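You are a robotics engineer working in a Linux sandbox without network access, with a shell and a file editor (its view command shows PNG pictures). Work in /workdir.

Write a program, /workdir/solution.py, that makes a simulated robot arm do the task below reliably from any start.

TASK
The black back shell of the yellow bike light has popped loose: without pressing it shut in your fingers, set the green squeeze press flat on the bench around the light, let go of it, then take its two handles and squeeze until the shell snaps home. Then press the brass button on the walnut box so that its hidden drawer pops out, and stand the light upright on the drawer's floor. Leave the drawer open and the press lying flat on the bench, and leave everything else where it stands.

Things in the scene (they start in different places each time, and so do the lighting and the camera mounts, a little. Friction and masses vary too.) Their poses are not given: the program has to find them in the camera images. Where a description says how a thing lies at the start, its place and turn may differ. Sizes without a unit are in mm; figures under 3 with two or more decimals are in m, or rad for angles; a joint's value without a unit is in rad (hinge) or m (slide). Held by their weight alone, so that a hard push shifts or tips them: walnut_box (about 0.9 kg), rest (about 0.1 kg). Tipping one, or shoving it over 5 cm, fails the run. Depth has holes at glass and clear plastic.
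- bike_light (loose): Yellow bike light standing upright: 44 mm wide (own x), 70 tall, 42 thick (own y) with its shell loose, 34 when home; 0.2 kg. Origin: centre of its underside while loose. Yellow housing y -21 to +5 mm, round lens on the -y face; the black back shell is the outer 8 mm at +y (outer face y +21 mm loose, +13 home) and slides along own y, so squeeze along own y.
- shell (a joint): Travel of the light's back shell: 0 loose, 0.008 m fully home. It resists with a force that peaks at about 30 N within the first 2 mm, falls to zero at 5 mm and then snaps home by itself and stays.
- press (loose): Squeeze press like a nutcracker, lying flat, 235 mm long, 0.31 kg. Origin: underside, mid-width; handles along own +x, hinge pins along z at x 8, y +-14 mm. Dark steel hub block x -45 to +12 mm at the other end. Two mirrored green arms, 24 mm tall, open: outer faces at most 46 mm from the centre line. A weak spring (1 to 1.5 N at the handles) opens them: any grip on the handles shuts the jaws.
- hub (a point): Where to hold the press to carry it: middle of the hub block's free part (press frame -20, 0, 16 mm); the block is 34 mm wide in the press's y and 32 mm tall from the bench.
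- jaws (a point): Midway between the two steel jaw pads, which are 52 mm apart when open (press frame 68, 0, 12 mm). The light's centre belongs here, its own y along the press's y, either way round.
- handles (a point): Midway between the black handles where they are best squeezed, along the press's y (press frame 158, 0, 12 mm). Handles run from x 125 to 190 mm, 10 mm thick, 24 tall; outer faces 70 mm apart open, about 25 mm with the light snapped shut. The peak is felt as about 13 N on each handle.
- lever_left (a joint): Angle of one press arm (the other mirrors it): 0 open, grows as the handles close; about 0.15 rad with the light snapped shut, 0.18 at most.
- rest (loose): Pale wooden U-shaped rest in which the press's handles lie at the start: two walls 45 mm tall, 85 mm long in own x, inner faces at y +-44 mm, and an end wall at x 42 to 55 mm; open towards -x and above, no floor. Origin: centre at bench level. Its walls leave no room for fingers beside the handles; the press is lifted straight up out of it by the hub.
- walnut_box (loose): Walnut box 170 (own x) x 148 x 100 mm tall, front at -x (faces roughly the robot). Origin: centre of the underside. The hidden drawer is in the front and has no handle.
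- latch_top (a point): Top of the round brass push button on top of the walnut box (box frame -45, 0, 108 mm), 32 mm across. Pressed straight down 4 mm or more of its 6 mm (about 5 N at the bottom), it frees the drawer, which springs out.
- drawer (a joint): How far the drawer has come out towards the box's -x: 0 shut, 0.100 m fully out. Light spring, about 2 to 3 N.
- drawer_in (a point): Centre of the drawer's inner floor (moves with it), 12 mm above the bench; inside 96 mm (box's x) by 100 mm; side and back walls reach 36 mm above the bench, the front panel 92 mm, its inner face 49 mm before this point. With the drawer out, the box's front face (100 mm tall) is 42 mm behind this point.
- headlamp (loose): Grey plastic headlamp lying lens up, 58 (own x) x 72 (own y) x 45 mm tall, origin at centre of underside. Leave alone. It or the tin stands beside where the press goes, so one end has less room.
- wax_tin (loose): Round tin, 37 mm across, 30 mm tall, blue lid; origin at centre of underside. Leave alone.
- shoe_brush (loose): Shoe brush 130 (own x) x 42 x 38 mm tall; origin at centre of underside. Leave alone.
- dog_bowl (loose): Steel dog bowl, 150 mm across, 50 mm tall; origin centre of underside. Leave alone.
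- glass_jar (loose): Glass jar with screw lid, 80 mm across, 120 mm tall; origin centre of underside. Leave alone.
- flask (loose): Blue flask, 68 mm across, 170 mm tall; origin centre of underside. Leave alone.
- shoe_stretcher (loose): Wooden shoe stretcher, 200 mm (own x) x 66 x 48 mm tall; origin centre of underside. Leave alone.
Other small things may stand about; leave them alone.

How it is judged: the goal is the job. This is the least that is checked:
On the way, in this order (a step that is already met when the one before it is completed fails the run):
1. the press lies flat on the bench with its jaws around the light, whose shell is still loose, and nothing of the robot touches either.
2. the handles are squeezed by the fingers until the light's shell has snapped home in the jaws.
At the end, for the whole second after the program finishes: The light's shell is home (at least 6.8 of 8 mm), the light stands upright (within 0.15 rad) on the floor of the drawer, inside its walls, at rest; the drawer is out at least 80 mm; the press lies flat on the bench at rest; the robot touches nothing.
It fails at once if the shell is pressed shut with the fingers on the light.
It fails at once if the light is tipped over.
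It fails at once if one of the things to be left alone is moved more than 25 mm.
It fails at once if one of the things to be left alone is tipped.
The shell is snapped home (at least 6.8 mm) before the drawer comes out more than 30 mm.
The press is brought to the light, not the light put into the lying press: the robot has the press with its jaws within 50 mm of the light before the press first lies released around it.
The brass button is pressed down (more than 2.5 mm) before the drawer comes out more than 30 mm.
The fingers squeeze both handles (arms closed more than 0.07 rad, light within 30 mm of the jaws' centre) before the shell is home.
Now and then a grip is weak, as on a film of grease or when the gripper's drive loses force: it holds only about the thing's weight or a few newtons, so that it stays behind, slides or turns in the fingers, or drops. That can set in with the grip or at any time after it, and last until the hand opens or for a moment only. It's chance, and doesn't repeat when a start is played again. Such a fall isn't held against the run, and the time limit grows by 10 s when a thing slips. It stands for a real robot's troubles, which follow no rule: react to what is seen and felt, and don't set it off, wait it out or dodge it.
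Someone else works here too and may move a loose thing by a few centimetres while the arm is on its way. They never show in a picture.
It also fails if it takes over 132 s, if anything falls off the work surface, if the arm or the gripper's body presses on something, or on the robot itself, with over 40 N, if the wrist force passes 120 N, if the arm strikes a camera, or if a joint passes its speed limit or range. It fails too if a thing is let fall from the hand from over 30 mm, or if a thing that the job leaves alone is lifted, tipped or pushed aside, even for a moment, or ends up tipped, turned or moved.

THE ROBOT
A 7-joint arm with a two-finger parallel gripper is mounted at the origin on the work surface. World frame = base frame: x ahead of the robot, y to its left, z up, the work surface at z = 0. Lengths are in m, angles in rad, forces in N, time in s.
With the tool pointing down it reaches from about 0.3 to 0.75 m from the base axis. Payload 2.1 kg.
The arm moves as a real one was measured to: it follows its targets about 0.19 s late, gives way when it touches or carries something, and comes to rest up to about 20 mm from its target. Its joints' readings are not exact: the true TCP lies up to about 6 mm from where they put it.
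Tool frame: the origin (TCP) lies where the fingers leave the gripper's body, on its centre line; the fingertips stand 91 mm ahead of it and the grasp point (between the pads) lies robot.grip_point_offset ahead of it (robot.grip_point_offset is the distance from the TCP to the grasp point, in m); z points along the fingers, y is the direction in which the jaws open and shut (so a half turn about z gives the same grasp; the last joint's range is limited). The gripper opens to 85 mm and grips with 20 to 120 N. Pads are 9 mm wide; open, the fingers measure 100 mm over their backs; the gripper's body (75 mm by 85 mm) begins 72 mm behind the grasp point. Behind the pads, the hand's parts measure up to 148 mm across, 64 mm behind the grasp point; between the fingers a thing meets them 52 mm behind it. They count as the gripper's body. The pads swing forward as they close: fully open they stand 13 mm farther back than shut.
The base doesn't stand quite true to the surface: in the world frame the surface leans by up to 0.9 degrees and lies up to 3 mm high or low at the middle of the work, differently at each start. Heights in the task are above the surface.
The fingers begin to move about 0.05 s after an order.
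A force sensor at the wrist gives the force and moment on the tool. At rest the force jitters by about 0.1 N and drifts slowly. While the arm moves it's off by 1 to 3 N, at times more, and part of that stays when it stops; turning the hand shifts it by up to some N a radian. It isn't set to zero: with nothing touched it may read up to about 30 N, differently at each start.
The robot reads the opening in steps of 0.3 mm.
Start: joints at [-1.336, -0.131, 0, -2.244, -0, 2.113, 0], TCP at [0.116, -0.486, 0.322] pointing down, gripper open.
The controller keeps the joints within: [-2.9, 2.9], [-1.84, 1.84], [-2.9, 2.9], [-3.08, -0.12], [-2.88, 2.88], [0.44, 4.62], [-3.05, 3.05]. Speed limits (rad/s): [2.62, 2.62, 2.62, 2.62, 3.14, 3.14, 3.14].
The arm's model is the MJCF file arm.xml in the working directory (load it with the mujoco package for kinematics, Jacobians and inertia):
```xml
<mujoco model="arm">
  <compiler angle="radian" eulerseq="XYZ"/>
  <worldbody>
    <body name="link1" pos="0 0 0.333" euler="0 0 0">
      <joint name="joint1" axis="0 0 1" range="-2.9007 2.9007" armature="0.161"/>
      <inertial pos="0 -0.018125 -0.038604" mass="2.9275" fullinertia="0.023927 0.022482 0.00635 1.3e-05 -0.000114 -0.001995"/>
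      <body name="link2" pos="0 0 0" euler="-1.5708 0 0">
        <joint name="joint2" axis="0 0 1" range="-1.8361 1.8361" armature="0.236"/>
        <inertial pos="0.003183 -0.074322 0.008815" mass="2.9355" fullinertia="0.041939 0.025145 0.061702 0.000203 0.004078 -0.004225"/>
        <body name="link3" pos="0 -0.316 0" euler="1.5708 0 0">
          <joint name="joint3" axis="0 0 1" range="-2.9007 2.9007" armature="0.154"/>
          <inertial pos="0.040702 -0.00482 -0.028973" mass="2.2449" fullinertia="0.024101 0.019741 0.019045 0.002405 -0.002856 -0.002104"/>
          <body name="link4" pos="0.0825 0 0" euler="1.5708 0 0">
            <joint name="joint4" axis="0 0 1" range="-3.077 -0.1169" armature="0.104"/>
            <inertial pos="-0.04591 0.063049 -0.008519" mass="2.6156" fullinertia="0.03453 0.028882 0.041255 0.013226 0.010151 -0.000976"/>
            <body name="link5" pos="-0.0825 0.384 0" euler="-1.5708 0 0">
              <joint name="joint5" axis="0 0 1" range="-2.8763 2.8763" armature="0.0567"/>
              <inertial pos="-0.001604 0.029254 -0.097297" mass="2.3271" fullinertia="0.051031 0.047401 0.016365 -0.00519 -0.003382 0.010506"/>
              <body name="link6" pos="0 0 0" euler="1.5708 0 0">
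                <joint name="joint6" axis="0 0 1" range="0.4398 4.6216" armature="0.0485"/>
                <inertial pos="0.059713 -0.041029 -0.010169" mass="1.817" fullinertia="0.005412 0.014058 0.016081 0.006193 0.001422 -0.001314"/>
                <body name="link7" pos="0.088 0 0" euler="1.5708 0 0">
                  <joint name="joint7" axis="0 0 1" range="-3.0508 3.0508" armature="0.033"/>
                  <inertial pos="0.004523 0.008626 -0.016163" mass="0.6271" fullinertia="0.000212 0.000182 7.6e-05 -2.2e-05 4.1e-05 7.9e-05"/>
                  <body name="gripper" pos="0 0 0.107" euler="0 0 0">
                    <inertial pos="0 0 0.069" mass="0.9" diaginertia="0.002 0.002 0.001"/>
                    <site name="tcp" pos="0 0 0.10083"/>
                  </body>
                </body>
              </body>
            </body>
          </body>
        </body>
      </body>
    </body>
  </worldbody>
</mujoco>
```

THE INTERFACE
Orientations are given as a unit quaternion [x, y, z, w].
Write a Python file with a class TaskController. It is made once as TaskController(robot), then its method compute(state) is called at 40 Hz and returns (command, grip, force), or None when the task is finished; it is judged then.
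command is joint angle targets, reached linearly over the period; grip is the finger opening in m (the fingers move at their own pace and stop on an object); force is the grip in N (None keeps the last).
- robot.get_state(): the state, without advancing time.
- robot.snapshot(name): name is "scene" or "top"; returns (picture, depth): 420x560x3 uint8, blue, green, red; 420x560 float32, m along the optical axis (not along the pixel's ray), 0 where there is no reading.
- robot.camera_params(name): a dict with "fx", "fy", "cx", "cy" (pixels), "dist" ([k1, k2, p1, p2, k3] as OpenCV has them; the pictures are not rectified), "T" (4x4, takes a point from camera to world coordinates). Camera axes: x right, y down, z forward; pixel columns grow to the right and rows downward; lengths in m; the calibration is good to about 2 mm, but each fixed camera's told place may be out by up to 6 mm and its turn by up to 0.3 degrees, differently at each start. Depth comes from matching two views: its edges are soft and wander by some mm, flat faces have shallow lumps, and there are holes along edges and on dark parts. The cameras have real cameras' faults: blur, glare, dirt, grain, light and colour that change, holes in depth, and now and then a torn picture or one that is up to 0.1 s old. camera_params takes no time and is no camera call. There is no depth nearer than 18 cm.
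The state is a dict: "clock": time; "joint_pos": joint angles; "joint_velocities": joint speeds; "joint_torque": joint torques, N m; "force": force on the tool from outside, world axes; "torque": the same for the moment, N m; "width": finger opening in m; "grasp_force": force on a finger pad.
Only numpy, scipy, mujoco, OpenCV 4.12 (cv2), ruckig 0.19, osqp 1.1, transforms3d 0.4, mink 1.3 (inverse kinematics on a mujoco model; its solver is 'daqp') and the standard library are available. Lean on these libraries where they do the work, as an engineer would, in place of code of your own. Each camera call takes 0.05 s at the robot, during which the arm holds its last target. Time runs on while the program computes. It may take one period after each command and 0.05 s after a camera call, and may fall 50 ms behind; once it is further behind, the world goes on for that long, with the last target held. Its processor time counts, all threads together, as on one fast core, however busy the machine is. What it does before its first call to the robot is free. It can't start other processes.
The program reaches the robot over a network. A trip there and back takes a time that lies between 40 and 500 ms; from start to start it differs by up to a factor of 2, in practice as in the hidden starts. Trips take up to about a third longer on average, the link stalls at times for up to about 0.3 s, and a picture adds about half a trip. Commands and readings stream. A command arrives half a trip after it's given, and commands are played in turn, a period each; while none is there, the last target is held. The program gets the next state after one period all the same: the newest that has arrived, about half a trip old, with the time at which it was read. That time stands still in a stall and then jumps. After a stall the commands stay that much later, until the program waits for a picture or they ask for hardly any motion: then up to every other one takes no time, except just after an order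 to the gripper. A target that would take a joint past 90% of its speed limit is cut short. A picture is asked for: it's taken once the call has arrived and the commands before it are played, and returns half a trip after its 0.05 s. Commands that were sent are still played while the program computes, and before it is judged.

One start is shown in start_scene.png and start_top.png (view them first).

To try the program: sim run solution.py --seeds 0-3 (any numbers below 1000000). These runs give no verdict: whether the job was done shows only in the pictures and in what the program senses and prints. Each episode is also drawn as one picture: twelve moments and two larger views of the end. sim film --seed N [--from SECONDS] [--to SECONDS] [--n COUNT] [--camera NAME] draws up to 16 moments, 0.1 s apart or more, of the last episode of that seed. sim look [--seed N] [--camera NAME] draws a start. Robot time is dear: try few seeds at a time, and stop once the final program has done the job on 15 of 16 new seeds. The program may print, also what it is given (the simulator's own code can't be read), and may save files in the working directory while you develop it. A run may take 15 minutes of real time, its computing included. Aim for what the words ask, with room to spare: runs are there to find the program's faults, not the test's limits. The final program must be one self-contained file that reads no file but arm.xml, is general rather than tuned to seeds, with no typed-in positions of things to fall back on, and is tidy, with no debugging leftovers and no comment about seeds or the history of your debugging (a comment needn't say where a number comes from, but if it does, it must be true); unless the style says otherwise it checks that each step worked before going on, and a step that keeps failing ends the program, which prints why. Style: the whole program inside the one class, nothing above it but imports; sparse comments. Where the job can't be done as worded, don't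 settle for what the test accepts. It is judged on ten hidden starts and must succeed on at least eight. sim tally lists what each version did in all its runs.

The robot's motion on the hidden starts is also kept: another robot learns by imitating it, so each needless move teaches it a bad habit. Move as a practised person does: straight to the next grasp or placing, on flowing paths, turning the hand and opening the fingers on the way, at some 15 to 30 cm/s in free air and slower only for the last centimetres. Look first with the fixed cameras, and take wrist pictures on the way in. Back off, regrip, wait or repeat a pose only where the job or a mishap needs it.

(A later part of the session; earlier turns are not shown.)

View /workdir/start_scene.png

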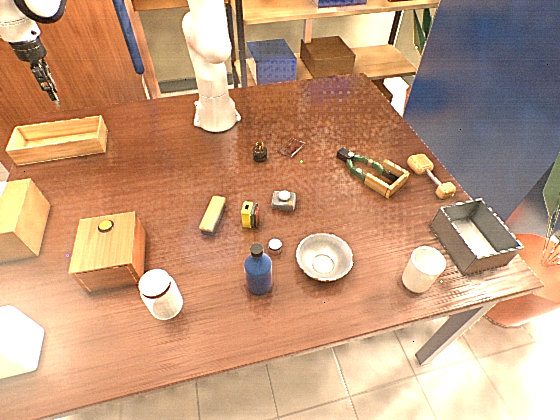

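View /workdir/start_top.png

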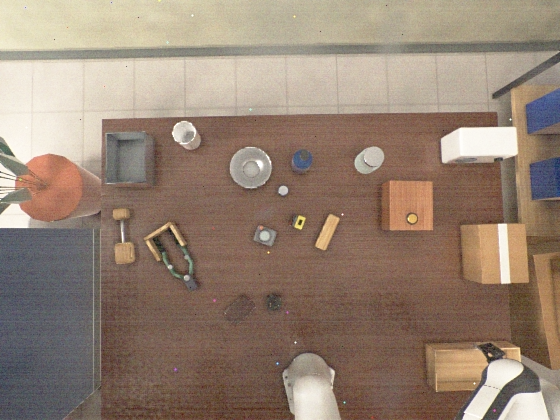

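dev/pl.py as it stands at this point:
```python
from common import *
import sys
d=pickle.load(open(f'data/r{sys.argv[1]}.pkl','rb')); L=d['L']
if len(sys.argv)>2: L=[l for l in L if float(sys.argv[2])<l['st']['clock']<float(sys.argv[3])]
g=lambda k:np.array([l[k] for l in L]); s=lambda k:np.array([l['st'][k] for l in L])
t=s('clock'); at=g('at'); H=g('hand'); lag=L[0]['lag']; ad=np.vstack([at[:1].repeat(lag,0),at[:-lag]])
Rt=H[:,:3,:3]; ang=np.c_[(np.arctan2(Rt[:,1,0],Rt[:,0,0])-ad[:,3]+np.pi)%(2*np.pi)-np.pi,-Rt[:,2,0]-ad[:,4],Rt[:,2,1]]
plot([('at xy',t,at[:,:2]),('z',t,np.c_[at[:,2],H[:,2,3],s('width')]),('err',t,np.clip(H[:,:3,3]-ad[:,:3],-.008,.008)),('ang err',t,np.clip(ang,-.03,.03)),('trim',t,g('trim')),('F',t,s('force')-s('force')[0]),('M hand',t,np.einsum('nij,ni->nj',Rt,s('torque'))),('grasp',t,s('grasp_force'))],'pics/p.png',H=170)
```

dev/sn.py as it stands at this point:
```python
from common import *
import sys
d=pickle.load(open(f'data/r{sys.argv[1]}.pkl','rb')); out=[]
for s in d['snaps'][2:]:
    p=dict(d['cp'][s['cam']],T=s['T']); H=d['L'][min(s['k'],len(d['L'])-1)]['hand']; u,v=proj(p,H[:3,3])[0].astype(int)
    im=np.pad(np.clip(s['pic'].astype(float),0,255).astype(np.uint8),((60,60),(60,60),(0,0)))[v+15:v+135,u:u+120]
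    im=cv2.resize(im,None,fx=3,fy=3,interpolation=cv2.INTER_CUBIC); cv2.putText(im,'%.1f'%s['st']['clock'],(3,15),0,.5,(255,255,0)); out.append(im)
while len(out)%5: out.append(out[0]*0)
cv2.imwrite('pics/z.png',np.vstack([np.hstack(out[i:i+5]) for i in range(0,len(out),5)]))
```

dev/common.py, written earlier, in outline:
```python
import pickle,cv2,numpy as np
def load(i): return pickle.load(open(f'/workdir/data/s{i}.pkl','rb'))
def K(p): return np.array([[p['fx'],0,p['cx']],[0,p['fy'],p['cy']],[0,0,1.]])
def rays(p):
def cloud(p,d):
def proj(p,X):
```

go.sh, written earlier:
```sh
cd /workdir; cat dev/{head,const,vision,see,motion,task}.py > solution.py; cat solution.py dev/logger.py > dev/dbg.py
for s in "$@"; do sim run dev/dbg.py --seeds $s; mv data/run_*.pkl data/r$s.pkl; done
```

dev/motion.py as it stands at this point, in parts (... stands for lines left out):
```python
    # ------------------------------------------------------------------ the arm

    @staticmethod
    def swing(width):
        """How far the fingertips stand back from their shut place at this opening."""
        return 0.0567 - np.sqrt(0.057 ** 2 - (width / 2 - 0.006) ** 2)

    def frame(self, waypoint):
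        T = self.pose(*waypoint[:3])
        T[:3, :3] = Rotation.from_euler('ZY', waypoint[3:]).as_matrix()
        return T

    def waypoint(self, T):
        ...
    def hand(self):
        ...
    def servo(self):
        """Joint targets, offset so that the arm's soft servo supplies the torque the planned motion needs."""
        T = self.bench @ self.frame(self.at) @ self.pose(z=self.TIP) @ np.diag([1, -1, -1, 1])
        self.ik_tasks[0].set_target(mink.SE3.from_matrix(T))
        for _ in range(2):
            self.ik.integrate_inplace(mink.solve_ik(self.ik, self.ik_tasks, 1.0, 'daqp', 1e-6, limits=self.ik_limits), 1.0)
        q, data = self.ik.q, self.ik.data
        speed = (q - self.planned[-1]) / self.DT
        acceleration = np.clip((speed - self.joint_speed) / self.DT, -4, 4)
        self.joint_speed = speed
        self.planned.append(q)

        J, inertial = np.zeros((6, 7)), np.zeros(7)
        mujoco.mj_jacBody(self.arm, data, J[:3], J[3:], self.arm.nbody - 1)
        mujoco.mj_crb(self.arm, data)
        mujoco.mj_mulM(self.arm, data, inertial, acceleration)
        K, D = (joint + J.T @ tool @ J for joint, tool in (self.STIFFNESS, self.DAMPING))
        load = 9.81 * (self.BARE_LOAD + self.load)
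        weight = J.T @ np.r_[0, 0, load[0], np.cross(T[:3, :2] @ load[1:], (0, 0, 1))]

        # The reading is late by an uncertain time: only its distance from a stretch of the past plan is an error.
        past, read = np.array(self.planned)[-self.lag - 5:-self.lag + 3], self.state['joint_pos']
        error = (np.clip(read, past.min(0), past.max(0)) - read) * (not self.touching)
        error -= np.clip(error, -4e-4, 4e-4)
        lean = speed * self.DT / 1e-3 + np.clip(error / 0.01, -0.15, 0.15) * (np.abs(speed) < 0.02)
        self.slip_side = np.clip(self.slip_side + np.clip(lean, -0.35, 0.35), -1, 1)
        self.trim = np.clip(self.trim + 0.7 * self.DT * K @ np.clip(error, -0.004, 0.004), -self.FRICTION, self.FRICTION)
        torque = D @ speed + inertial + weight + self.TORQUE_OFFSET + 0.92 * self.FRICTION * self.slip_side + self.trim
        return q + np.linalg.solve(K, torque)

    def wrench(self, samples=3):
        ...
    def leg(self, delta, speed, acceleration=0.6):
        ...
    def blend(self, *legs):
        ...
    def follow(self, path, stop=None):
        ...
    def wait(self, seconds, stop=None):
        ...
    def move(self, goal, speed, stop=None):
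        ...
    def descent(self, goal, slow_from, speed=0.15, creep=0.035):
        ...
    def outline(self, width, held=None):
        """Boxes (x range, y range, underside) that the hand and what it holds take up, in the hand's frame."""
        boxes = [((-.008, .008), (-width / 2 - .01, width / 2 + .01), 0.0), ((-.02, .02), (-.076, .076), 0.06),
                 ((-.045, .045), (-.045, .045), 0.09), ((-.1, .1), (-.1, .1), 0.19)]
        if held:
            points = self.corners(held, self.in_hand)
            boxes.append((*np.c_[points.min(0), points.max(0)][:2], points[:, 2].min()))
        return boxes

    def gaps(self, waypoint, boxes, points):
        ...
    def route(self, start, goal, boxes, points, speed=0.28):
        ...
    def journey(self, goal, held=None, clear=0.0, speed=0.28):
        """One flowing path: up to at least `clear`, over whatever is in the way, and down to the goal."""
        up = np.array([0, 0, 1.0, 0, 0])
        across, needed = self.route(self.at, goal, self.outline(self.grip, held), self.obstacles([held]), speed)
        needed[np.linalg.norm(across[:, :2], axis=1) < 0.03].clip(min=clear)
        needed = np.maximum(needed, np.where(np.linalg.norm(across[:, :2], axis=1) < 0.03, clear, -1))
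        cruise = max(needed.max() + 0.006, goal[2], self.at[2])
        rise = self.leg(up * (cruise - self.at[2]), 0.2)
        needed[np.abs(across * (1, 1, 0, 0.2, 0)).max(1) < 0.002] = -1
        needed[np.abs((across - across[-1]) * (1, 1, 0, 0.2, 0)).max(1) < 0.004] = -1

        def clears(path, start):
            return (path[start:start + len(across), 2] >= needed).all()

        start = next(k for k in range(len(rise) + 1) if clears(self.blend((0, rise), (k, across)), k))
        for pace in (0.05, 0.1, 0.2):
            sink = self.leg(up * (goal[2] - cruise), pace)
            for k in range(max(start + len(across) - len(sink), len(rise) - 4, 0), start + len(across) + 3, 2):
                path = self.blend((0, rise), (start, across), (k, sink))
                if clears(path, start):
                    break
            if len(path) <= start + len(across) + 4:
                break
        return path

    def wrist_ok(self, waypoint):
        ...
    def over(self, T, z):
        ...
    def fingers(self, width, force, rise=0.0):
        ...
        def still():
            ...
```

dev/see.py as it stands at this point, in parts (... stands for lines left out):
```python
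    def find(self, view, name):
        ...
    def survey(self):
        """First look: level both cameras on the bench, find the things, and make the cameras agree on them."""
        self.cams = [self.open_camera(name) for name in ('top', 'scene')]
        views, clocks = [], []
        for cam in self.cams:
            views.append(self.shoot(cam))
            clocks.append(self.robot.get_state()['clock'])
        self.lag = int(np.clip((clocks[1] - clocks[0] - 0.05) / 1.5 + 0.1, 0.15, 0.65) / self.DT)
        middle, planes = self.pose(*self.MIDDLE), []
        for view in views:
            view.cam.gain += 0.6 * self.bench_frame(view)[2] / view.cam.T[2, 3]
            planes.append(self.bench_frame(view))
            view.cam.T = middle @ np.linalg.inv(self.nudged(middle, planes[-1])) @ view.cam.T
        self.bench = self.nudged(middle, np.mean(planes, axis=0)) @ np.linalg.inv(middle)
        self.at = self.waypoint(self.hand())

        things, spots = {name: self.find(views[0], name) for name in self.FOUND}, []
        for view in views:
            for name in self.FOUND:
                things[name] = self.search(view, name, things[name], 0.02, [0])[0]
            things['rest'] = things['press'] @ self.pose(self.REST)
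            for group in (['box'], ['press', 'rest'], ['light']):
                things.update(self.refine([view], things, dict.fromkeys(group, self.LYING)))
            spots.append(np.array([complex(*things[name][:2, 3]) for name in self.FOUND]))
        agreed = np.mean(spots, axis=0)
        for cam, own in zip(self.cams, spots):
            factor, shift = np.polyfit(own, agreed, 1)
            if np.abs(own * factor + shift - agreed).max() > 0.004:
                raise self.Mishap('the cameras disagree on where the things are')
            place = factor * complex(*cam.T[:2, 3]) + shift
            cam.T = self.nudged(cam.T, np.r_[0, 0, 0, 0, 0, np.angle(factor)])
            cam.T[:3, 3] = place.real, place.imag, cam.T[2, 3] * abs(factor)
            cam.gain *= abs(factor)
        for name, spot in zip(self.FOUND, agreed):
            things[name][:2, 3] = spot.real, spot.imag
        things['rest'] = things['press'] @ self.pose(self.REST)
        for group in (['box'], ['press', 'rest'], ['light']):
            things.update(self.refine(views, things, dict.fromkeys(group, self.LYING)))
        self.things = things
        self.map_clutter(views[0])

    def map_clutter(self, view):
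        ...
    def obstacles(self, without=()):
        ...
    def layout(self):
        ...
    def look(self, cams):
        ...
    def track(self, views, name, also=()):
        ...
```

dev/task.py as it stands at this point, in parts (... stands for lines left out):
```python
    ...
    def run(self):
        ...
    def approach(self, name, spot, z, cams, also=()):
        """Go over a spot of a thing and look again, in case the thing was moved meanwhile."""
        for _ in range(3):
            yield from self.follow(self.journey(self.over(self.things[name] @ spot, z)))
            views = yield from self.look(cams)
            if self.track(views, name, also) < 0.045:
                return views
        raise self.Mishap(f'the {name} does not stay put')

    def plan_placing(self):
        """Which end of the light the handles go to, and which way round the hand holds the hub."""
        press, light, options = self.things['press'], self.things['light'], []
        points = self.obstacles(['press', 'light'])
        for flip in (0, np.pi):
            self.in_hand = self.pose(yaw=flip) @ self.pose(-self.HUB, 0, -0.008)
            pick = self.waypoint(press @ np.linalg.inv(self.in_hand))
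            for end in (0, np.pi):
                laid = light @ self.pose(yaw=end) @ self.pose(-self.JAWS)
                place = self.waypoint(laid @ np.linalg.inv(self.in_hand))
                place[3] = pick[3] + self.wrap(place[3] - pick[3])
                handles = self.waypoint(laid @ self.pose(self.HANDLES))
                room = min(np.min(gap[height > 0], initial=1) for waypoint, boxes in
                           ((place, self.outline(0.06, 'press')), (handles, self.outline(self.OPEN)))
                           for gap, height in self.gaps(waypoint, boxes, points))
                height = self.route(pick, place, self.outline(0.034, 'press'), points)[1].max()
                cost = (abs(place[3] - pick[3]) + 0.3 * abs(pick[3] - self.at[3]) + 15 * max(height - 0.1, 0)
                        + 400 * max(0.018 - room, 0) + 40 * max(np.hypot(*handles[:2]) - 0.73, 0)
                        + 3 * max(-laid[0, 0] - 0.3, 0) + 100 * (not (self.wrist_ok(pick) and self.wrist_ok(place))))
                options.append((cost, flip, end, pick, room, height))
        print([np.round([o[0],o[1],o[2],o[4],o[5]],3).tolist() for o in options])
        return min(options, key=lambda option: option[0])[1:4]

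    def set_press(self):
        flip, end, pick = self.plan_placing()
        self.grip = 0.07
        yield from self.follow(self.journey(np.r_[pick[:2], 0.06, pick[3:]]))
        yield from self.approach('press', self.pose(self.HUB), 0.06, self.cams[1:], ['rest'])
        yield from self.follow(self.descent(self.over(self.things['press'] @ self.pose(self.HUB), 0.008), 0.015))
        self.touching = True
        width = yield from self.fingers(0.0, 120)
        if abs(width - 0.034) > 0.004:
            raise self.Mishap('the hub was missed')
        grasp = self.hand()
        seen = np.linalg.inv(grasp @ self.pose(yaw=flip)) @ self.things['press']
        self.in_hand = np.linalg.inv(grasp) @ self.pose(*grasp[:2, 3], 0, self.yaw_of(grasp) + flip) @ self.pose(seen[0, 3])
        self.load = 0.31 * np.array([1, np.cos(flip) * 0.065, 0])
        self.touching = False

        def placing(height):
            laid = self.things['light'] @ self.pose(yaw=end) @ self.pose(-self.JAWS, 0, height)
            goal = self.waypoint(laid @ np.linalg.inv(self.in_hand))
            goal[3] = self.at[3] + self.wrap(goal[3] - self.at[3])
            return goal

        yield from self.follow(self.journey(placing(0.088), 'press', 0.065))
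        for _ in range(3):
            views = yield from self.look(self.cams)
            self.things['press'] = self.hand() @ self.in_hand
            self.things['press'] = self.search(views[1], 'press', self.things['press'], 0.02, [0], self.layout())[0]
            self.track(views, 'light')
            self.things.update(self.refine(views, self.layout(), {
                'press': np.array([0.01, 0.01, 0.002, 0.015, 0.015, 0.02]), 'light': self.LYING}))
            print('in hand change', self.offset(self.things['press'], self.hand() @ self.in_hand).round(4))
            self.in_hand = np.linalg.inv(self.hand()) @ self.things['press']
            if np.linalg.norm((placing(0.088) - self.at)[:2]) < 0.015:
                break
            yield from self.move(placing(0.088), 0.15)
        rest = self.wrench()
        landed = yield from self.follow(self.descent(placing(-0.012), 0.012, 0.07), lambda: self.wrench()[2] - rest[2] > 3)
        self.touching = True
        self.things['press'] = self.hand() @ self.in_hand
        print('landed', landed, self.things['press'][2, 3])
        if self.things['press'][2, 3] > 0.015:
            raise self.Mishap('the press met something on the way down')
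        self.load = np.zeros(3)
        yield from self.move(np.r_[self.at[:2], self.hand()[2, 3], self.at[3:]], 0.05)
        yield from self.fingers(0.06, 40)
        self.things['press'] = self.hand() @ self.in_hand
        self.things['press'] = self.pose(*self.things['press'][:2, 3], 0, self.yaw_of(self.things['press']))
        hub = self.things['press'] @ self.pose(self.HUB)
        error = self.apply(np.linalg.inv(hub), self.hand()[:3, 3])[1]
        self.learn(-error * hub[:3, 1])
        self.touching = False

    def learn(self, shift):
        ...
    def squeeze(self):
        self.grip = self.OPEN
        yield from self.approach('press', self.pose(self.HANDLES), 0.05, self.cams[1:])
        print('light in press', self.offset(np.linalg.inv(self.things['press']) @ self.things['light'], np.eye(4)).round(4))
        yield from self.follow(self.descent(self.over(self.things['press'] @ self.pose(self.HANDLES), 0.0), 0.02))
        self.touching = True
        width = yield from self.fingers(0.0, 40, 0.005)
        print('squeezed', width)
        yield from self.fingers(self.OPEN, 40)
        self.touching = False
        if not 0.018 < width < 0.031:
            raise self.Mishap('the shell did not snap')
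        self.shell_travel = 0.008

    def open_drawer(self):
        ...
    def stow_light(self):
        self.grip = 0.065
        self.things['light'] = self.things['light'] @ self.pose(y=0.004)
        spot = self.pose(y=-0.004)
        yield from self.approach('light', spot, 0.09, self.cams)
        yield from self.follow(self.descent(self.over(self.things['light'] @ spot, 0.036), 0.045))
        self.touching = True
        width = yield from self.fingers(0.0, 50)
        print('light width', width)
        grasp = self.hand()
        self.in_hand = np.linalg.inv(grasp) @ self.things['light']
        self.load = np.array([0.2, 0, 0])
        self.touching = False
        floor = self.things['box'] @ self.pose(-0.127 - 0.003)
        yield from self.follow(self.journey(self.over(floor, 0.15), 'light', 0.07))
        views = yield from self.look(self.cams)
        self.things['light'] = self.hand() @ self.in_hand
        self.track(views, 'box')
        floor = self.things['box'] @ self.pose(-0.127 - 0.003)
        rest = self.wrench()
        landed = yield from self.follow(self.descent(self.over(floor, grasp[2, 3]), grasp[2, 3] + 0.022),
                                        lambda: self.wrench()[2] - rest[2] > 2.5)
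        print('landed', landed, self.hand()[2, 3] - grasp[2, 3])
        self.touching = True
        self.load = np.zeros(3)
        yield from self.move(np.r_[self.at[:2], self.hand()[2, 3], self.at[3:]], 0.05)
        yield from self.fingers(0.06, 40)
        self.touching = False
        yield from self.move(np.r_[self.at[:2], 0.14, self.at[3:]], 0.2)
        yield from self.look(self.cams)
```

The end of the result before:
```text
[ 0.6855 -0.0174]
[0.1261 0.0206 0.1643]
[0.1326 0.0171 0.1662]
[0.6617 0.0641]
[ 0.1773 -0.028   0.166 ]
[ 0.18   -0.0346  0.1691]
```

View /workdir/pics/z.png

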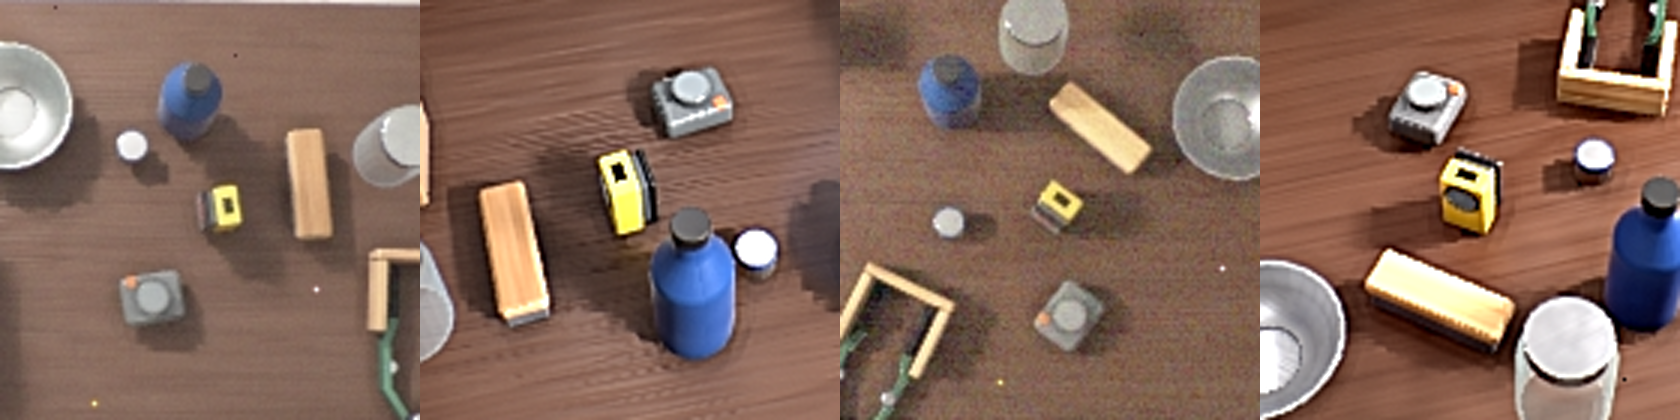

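```bash
cd /workdir; python - <<'E'
def sub(f,a,b):
    s=open(f).read(); assert a in s,(f,a); open(f,'w').write(s.replace(a,b))
sub('dev/motion.py',"""        boxes = [((-.008, .008), (-width / 2 - .01, width / 2 + .01), 0.0), ((-.02, .02), (-.076, .076), 0.06),
                 ((-.045, .045), (-.045, .045), 0.09), ((-.1, .1), (-.1, .1), 0.19)]
        if held:
            points = self.corners(held, self.in_hand)
            boxes.append((*np.c_[points.min(0), points.max(0)][:2], points[:, 2].min()))
""","""        half = width / 2
        boxes = [((-.005, .005), (-half - .008, half + .008), 0.0), ((-.012, .012), (-half - .02, half + .02), 0.05),
                 ((-.02, .02), (-.074, .074), 0.07), ((-.04, .04), (-.043, .043), 0.09), ((-.09, .09), (-.09, .09), 0.19)]
        for x, y in self.FOOTPRINT.get(held, ()):
            points = self.apply(self.in_hand, [(x[0], -y, 0), (x[1], y, 0), (x[0], y, 0), (x[1], -y, 0)])
            boxes.append((*np.c_[points.min(0), points.max(0)][:2], points[:, 2].min()))
""")
sub('dev/const.py',"    FOUND =","""    FOOTPRINT = {'press': (((-.045, .02), .018), ((.02, .11), .045), ((.11, .19), .036)), 'light': (((-.022, .022), .021),)}
    FOUND =""")
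sub('dev/motion.py',"""            for k in range(max(start + len(across) - len(sink), len(rise) - 4, 0), start + len(across) + 3, 2):
""","""            first = max(start + len(across) - len(sink), len(rise) - 4, 0)
            for k in range(first, max(first, start + len(across)) + 3, 2):
""")
sub('dev/motion.py',"""        needed[np.linalg.norm(across[:, :2], axis=1) < 0.03].clip(min=clear)
""","")
sub('dev/motion.py',"""        T = self.bench @ self.frame(self.at) @ self.pose(z=self.TIP)""","""        self.roll *= 0.93
        T = self.bench @ self.frame(self.at, self.roll) @ self.pose(z=self.TIP)""")
sub('dev/motion.py',"""def frame(self, waypoint):""","def frame(self, waypoint, roll=0.0):")
sub('dev/motion.py',"""'ZY', waypoint[3:])""","'ZYX', [*waypoint[3:], roll])")
sub('dev/see.py',"self.at = self.waypoint(self.hand())","self.at, self.roll = self.waypoint(self.hand()), self.hand()[2, 1]")
sub('dev/task.py',"""self.fingers(0.0, 120)
        if abs(width - 0.034) > 0.004:""","""self.fingers(0.0, 100)
        if abs(width - 0.031) > 0.005:""")
sub('dev/task.py',"self.outline(0.06, 'press')","self.outline(0.05, 'press')")
sub('dev/task.py',"""        yield from self.fingers(0.06, 40)
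        self.things['press']""","""        yield from self.fingers(0.05, 40)
        self.things['press']""")
sub('dev/task.py',"""        self.grip = self.OPEN
        yield from self.approach('press', self.pose(self.HANDLES)""","""        yield from self.follow(self.journey(self.over(self.things['press'] @ self.pose(self.HANDLES), 0.05)),
                               lambda: setattr(self, 'grip', self.OPEN if self.at[2] > 0.05 else self.grip))
        yield from self.approach('press', self.pose(self.HANDLES)""")
sub('dev/task.py',"+ 3 * max(-laid[0, 0] - 0.3, 0)","+ 1 * max(-laid[0, 0] - 0.3, 0)")
sub('dev/task.py',"""        self.grip = 0.07
        yield from self.follow(self.journey(np.r_[pick[:2], 0.06, pick[3:]]))
""","""        self.grip = 0.07
        yield from self.follow(self.journey(np.r_[pick[:2], 0.06, pick[3:]]))
""")
sub('dev/task.py',"""            yield from self.follow(self.journey(self.over(self.things[name] @ spot, z)))
""","""            goal = self.over(self.things[name] @ spot, z)
            if np.abs(goal - self.at).max() > 0.003:
                yield from self.follow(self.journey(goal))
""")
E
bash dev/go.sh 1; python dev/pl.py 1; python dev/sn.py 1
```

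View /workdir/pics/p.png

View /workdir/pics/z.png

```text
seed 1: ran (27.87 s, 1.81 s of it while the program computed)
  peaks (forces smoothed over 0.04 s; joint_speed as a share of its limit): {'wrist_N': 10.66, 'joint_speed': 0.43}
  printed:
    [[0.423, 0.0, 0.0, 0.018, 0.065], [110.129, 0.0, 3.142, 0.002, 0.065], [101.366, 3.142, 0.0, 0.018, 0.065], [111.072, 3.142, 3.142, 0.002, 0.065]]
    in hand change [ 0.003   0.0048 -0.0021  0.0213  0.0757  0.0001]
    landed True 0.0005023748936371815
    shift [0.0015 0.0052 0.    ]
    18.3 s, squeeze: the press is not where it was
    19.7 s, squeeze: the press is not where it was
    24.9 s, squeeze: the press is not where it was
    26.4 s, squeeze: the press is not where it was
    Giving up: squeeze: the press is not where it was
seed 1 drawn, picture: /workdir/pics/film_18_1.png
1 run
```

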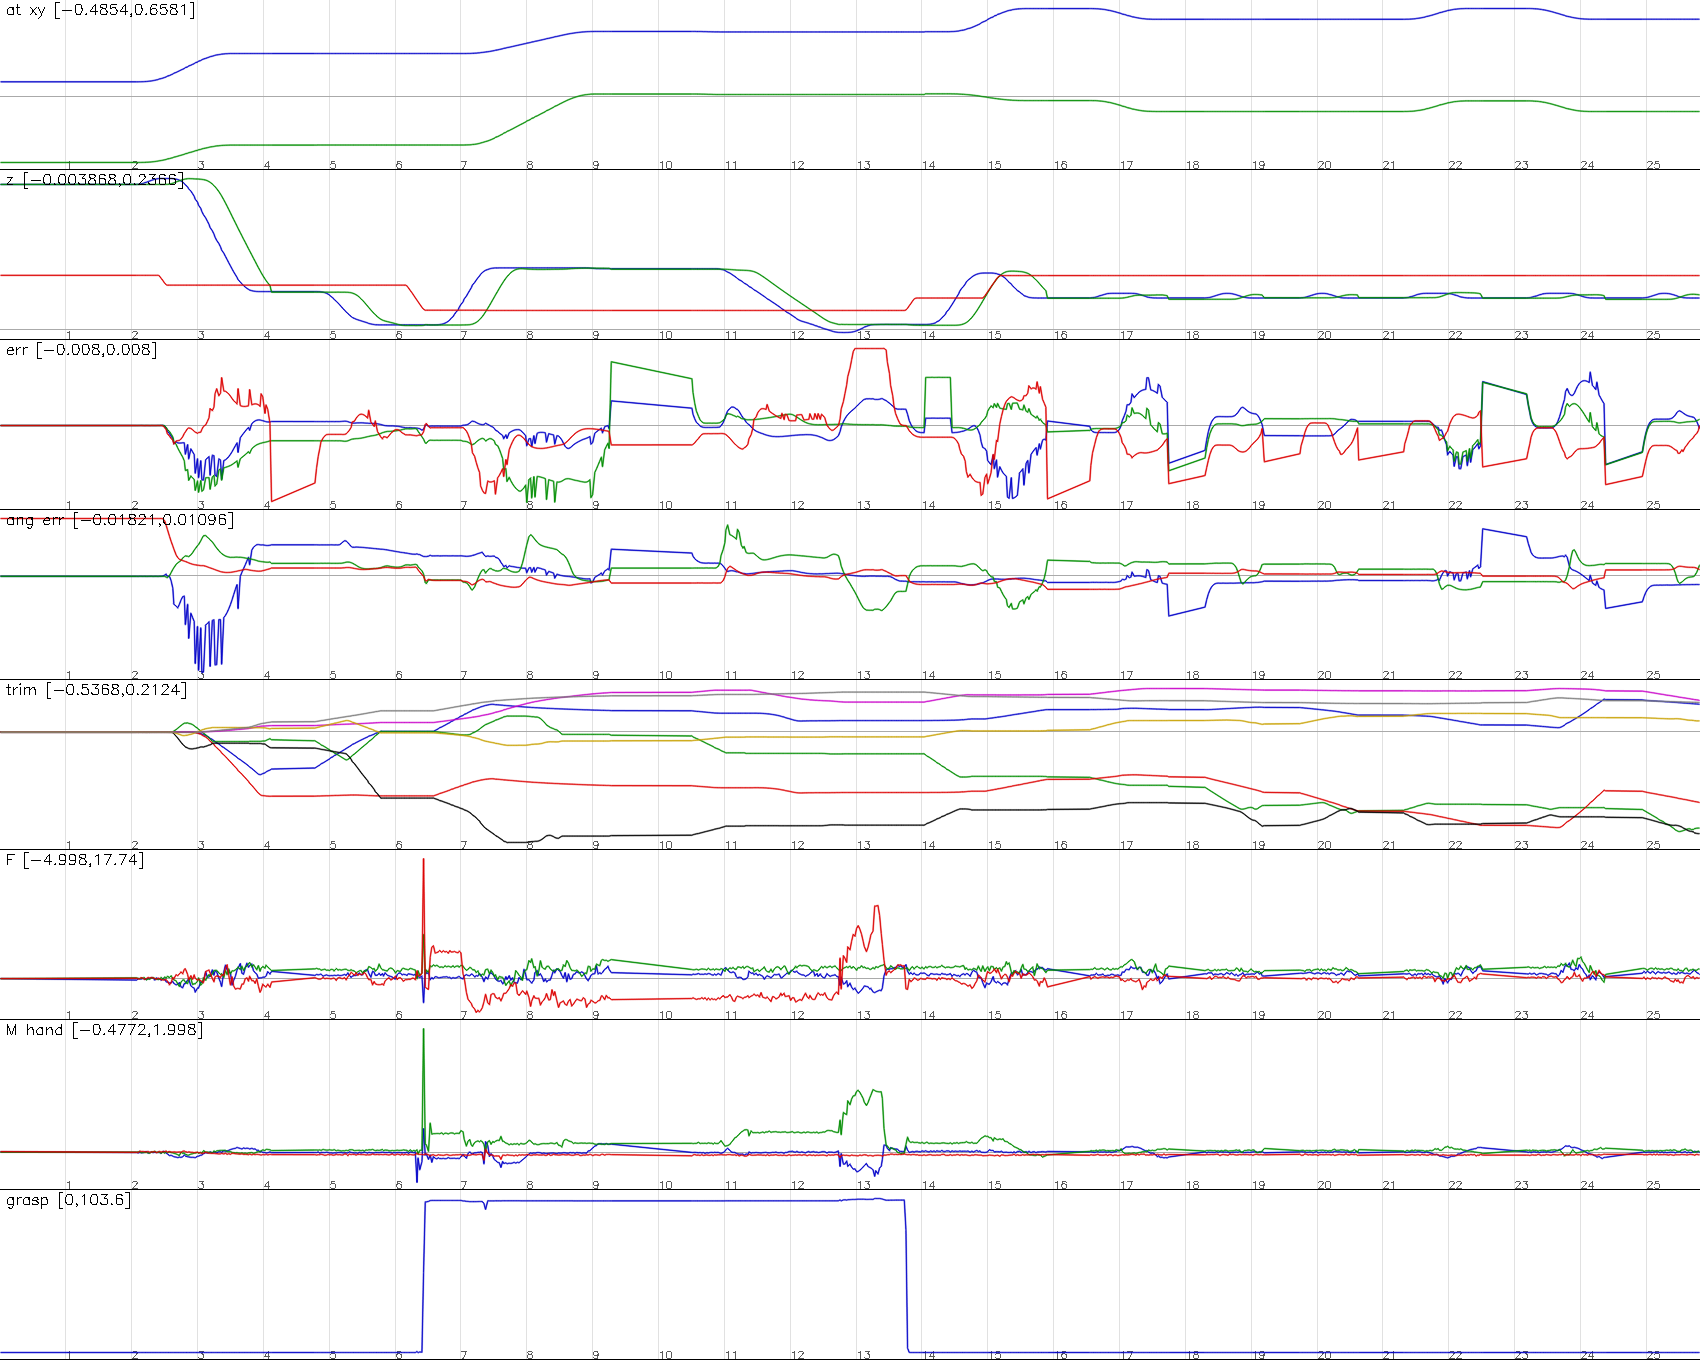

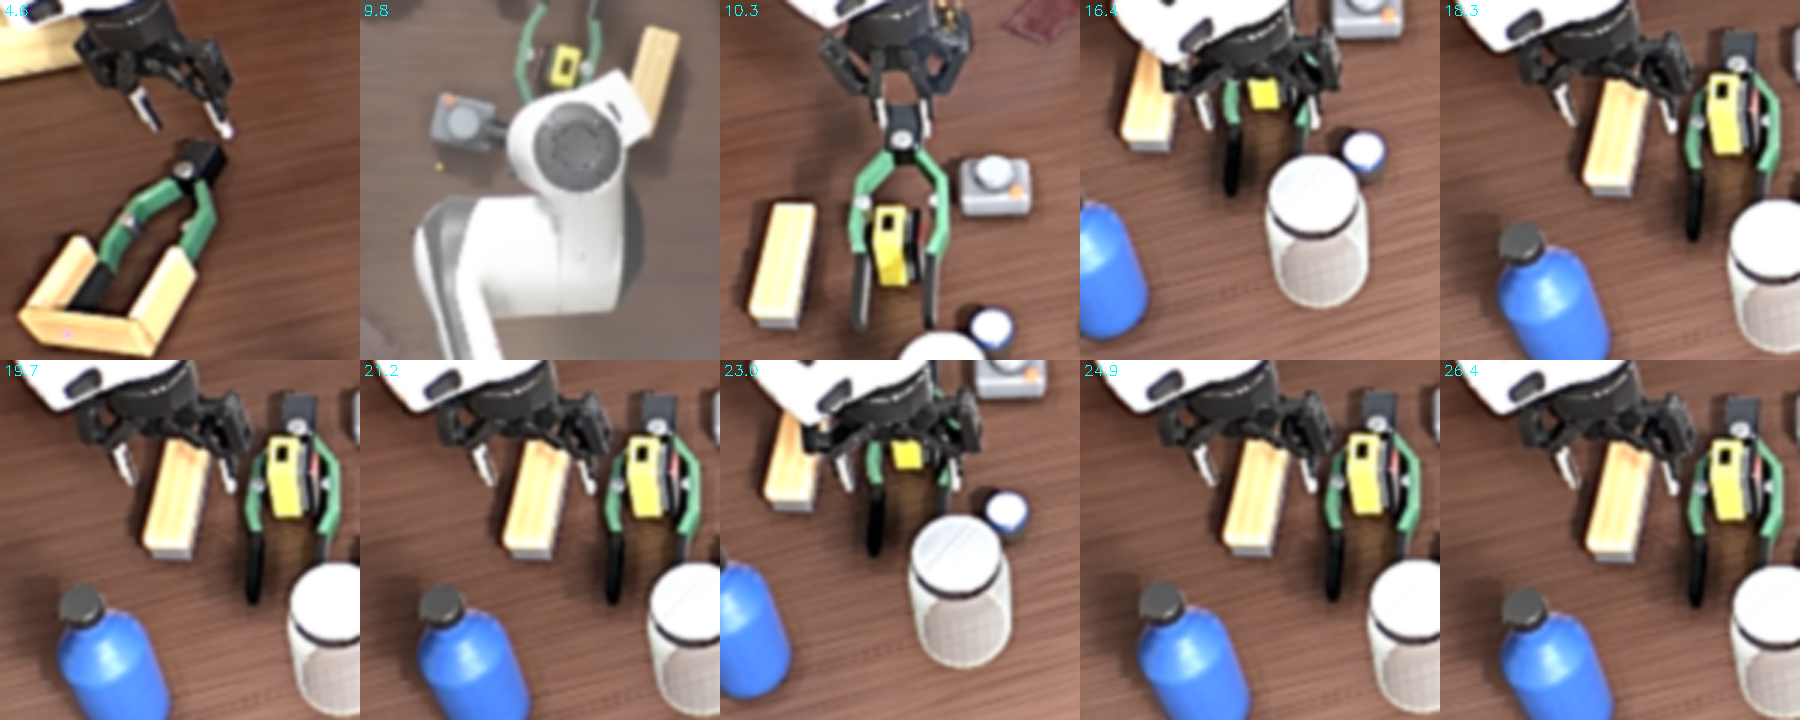

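```bash
cd /workdir; cat > dev/exp.py <<'E'

B2 = TaskController
class TaskController(B2):
    def run(s):
        s.survey(); s.grip=.07
        yield from s.approach('press', s.pose(s.HUB), 0.06, s.cams[1:], ['rest'])
        for F,z,x in ((120,.008,-.02),(60,.008,-.02),(120,.001,-.02),(60,.001,-.02),(120,.001,-.012),(35,.001,-.012)):
            yield from s.follow(s.descent(s.over(s.things['press'] @ s.pose(x), z), 0.015))
            s.touching=True; w=yield from s.fingers(0,F); g=s.hand(); s.touching=False
            s.in_hand=np.linalg.inv(g)@s.things['press']; s.load=.31*np.array([1,.045,0]); z0=s.at.copy()
            yield from s.move(s.at+(0,0,.075,0,0),.2); o=[]
            for k in range(2):
                v=yield from s.look(s.cams[1:]); P=s.hand()@s.in_hand; lay=s.layout(); lay['press']=P
                Q=s.refine(v,lay,{'press':np.array([.01,.01,.002,.1,.1,.05])},14)['press']
                o.append((np.r_[s.offset(np.linalg.inv(P)@Q,np.eye(4))]*1000).round().tolist())
                if k==0: yield from s.wait(1.5)
            print(F,z,x,round(w,4),*o)
            yield from s.move(z0,.1); s.load=np.zeros(3); s.touching=True
            yield from s.fingers(.06,40); s.touching=False
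            v=yield from s.look(s.cams[1:]); s.things.update(s.refine(v,s.layout(),{'press':s.LYING}))
E
cat solution.py dev/logger.py dev/exp.py > dev/dbg.py; sim run dev/dbg.py --seeds 5; mv data/run_*.pkl data/r5.pkl; python dev/pl.py 5
```

View /workdir/pics/p.png

```text
seed 5: ran (48.06 s, 1.78 s of it while the program computed)
  peaks (forces smoothed over 0.04 s; joint_speed as a share of its limit): {'wrist_N': 9.73, 'joint_speed': 0.22}
  printed:
    120 0.008 -0.02 0.0295 [0.0, 3.0, -1.0, -6.0, 17.0, -25.0] [0.0, 3.0, -2.0, 3.0, 12.0, -25.0]
    60 0.008 -0.02 0.0316 [-2.0, 4.0, -1.0, -2.0, 24.0, -31.0] [-2.0, 4.0, -2.0, -9.0, 23.0, -30.0]
    120 0.001 -0.02 0.0298 [-1.0, 3.0, -2.0, 1.0, 17.0, -33.0] [-1.0, 3.0, -2.0, 2.0, 13.0, -31.0]
    60 0.001 -0.02 0.0319 [-2.0, 4.0, -2.0, 9.0, 20.0, -29.0] [1.0, 4.0, -0.0, 3.0, 15.0, -28.0]
    120 0.001 -0.012 0.0302 [-1.0, 3.0, -2.0, 4.0, 21.0, -25.0] [-1.0, 3.0, -2.0, 4.0, 26.0, -26.0]
    35 0.001 -0.012 0.033 [-2.0, 4.0, -2.0, -3.0, 25.0, -25.0] [-3.0, 3.0, -2.0, 4.0, 32.0, -26.0]
seed 5 drawn, picture: /workdir/pics/film_19_5.png
1 run
```

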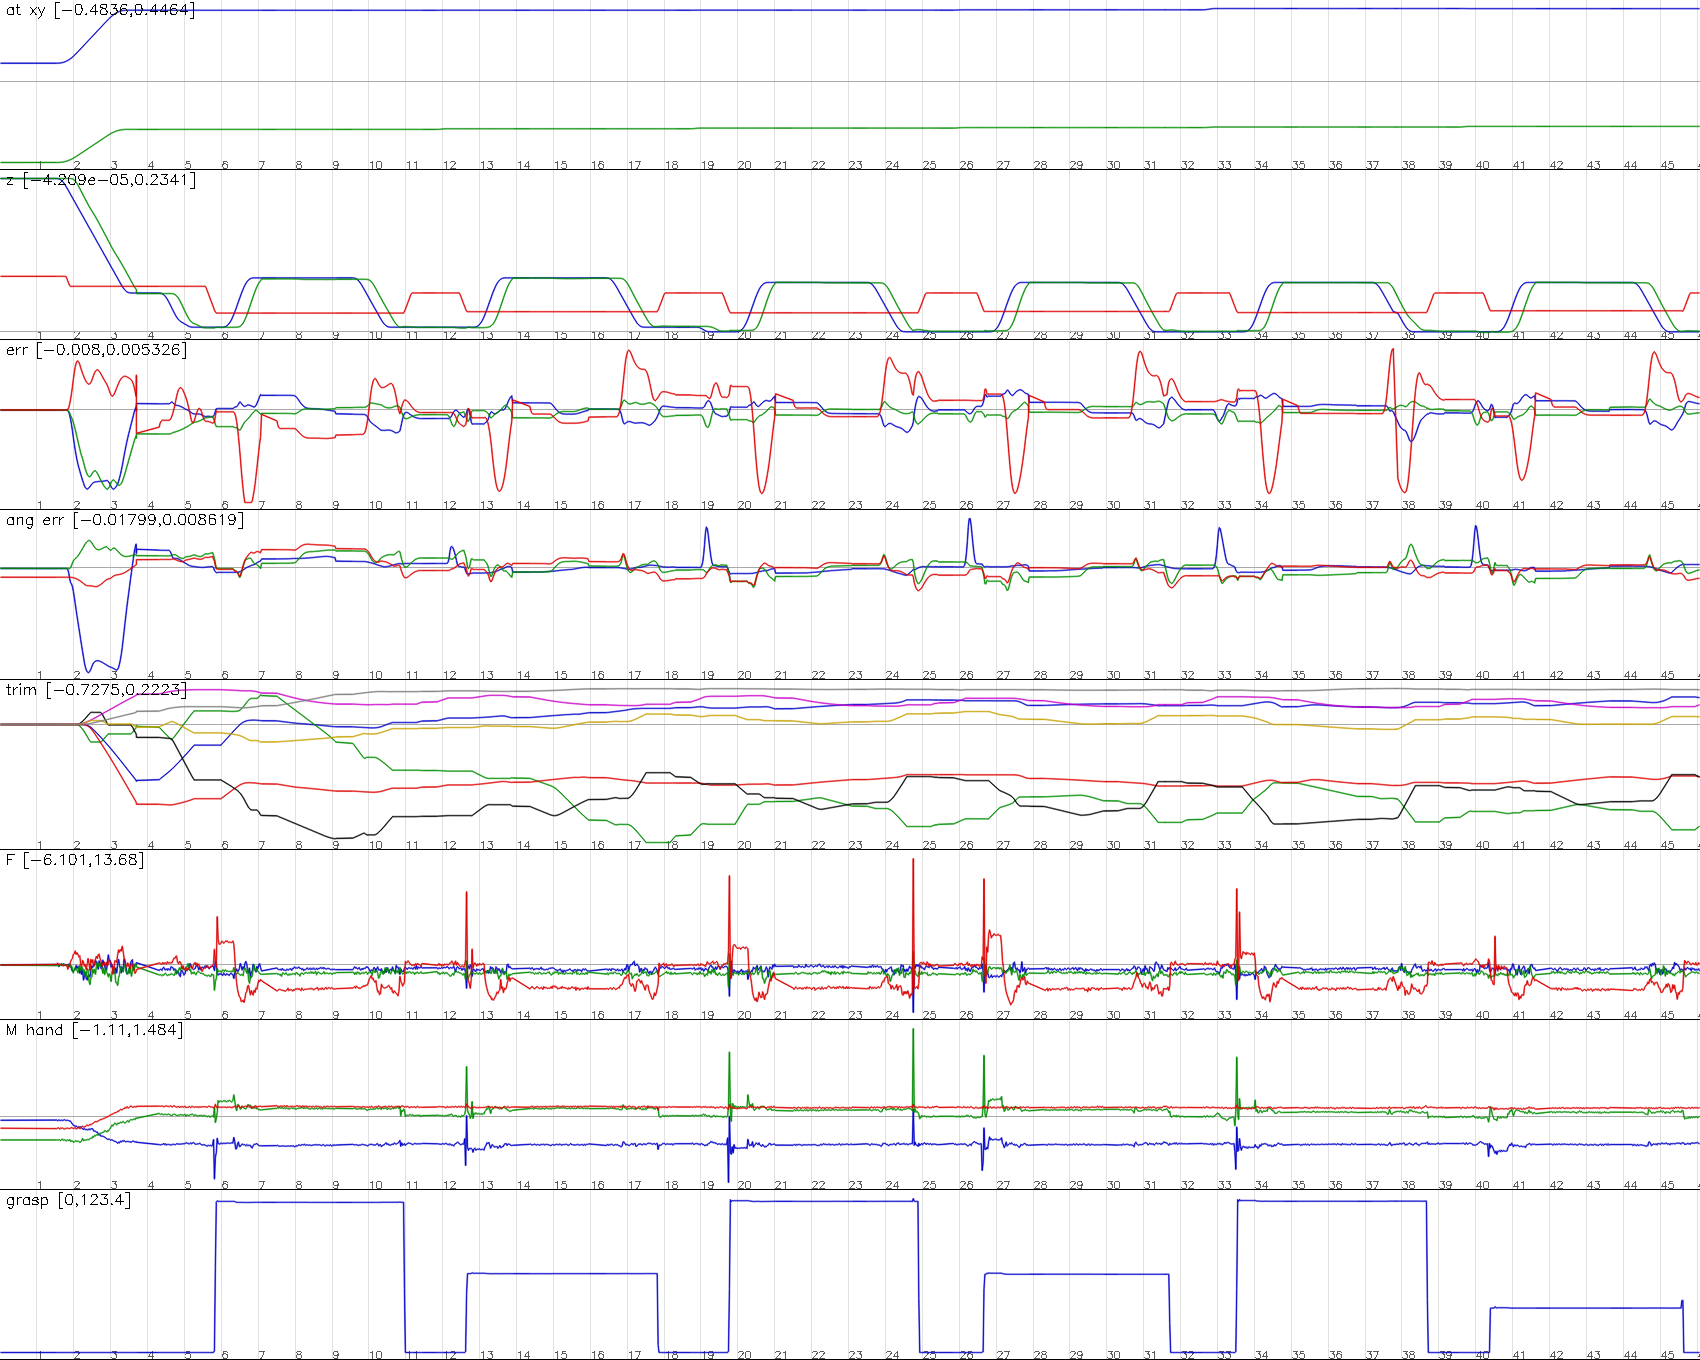

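```bash
cd /workdir; cat > dev/wr.py <<'E'
from common import *
import mujoco
from scipy.ndimage import uniform_filter1d as uf
np.set_printoptions(precision=3,suppress=True,linewidth=170)
m=mujoco.MjModel.from_xml_path('arm.xml'); d=mujoco.MjData(m); ser=[]
for f in ('id3','id4','r1','r5'):
    D=pickle.load(open(f'data/{f}.pkl','rb')); S=[l[0] for l in D[0]] if f[0]=='i' else [l['st'] for l in D['L']]
    S=[s for s,p in zip(S[1:],S) if s['clock']>p['clock']]
    g=lambda k:np.array([s[k] for s in S]); t=g('clock'); V=[];Rs=[]
    for s in S:
        d.qpos[:]=s['joint_pos']; mujoco.mj_forward(m,d); J=np.zeros((6,7)); mujoco.mj_jacBody(m,d,J[:3],J[3:],m.nbody-1); V.append(J@s['joint_velocities']); Rs.append(d.xmat[-1].reshape(3,3).copy())
    V=np.array(V);Rs=np.array(Rs); A=np.gradient(V,t,axis=0)
    free=uf(g('grasp_force'),15)<.01
    cols=[np.tile(np.eye(3)[k],(len(t),1)) for k in range(3)]+[np.cross(Rs[:,:,k],[0,0,-9.81]) for k in range(3)]+[np.cross(Rs[:,:,k],-A[:,:3]) for k in range(3)]+[-A[:,3:]*(1,1,0),-A[:,3:]*(0,0,1)]
    X=uf(np.stack(cols,-1),5,axis=0); y=uf(g('torque'),5,axis=0)
    w=np.linalg.lstsq(X[free].reshape(-1,len(cols)),y[free].ravel(),rcond=None)[0]; r=y-X@w; print(f,w,r[free].std(0))
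    ser.append((f,t,np.clip(np.einsum('nij,ni->nj',Rs,r)[:,:2],-.2,.2)))
    F=uf(g('force'),5,axis=0); ser.append((f+' Fz',t,np.clip(np.c_[F[:,2],F[:,2]+uf(A[:,2],5)*1.15]-F[0,2],-5,3)))
plot(ser,'pics/p.png',H=150)
E
python dev/wr.py
```

View /workdir/pics/p.png

```text
id3 [-0.036 -0.011  0.004  0.003  0.006  0.112  0.001  0.018  0.145  0.004 -0.002] [0.006 0.009 0.01 ]
id4 [-0.027  0.171 -0.007 -0.     0.003  0.132 -0.017  0.052  0.146  0.005 -0.005] [0.007 0.01  0.033]
r1 [-0.024  0.041 -0.028  0.003  0.005  0.148 -0.001  0.012  0.136  0.011 -0.008] [0.005 0.006 0.012]
r5 [-0.42  -0.056  0.11   0.004 -0.003  0.098  0.133 -0.107  0.145 -0.026  0.06 ] [0.016 0.018 0.094]
```

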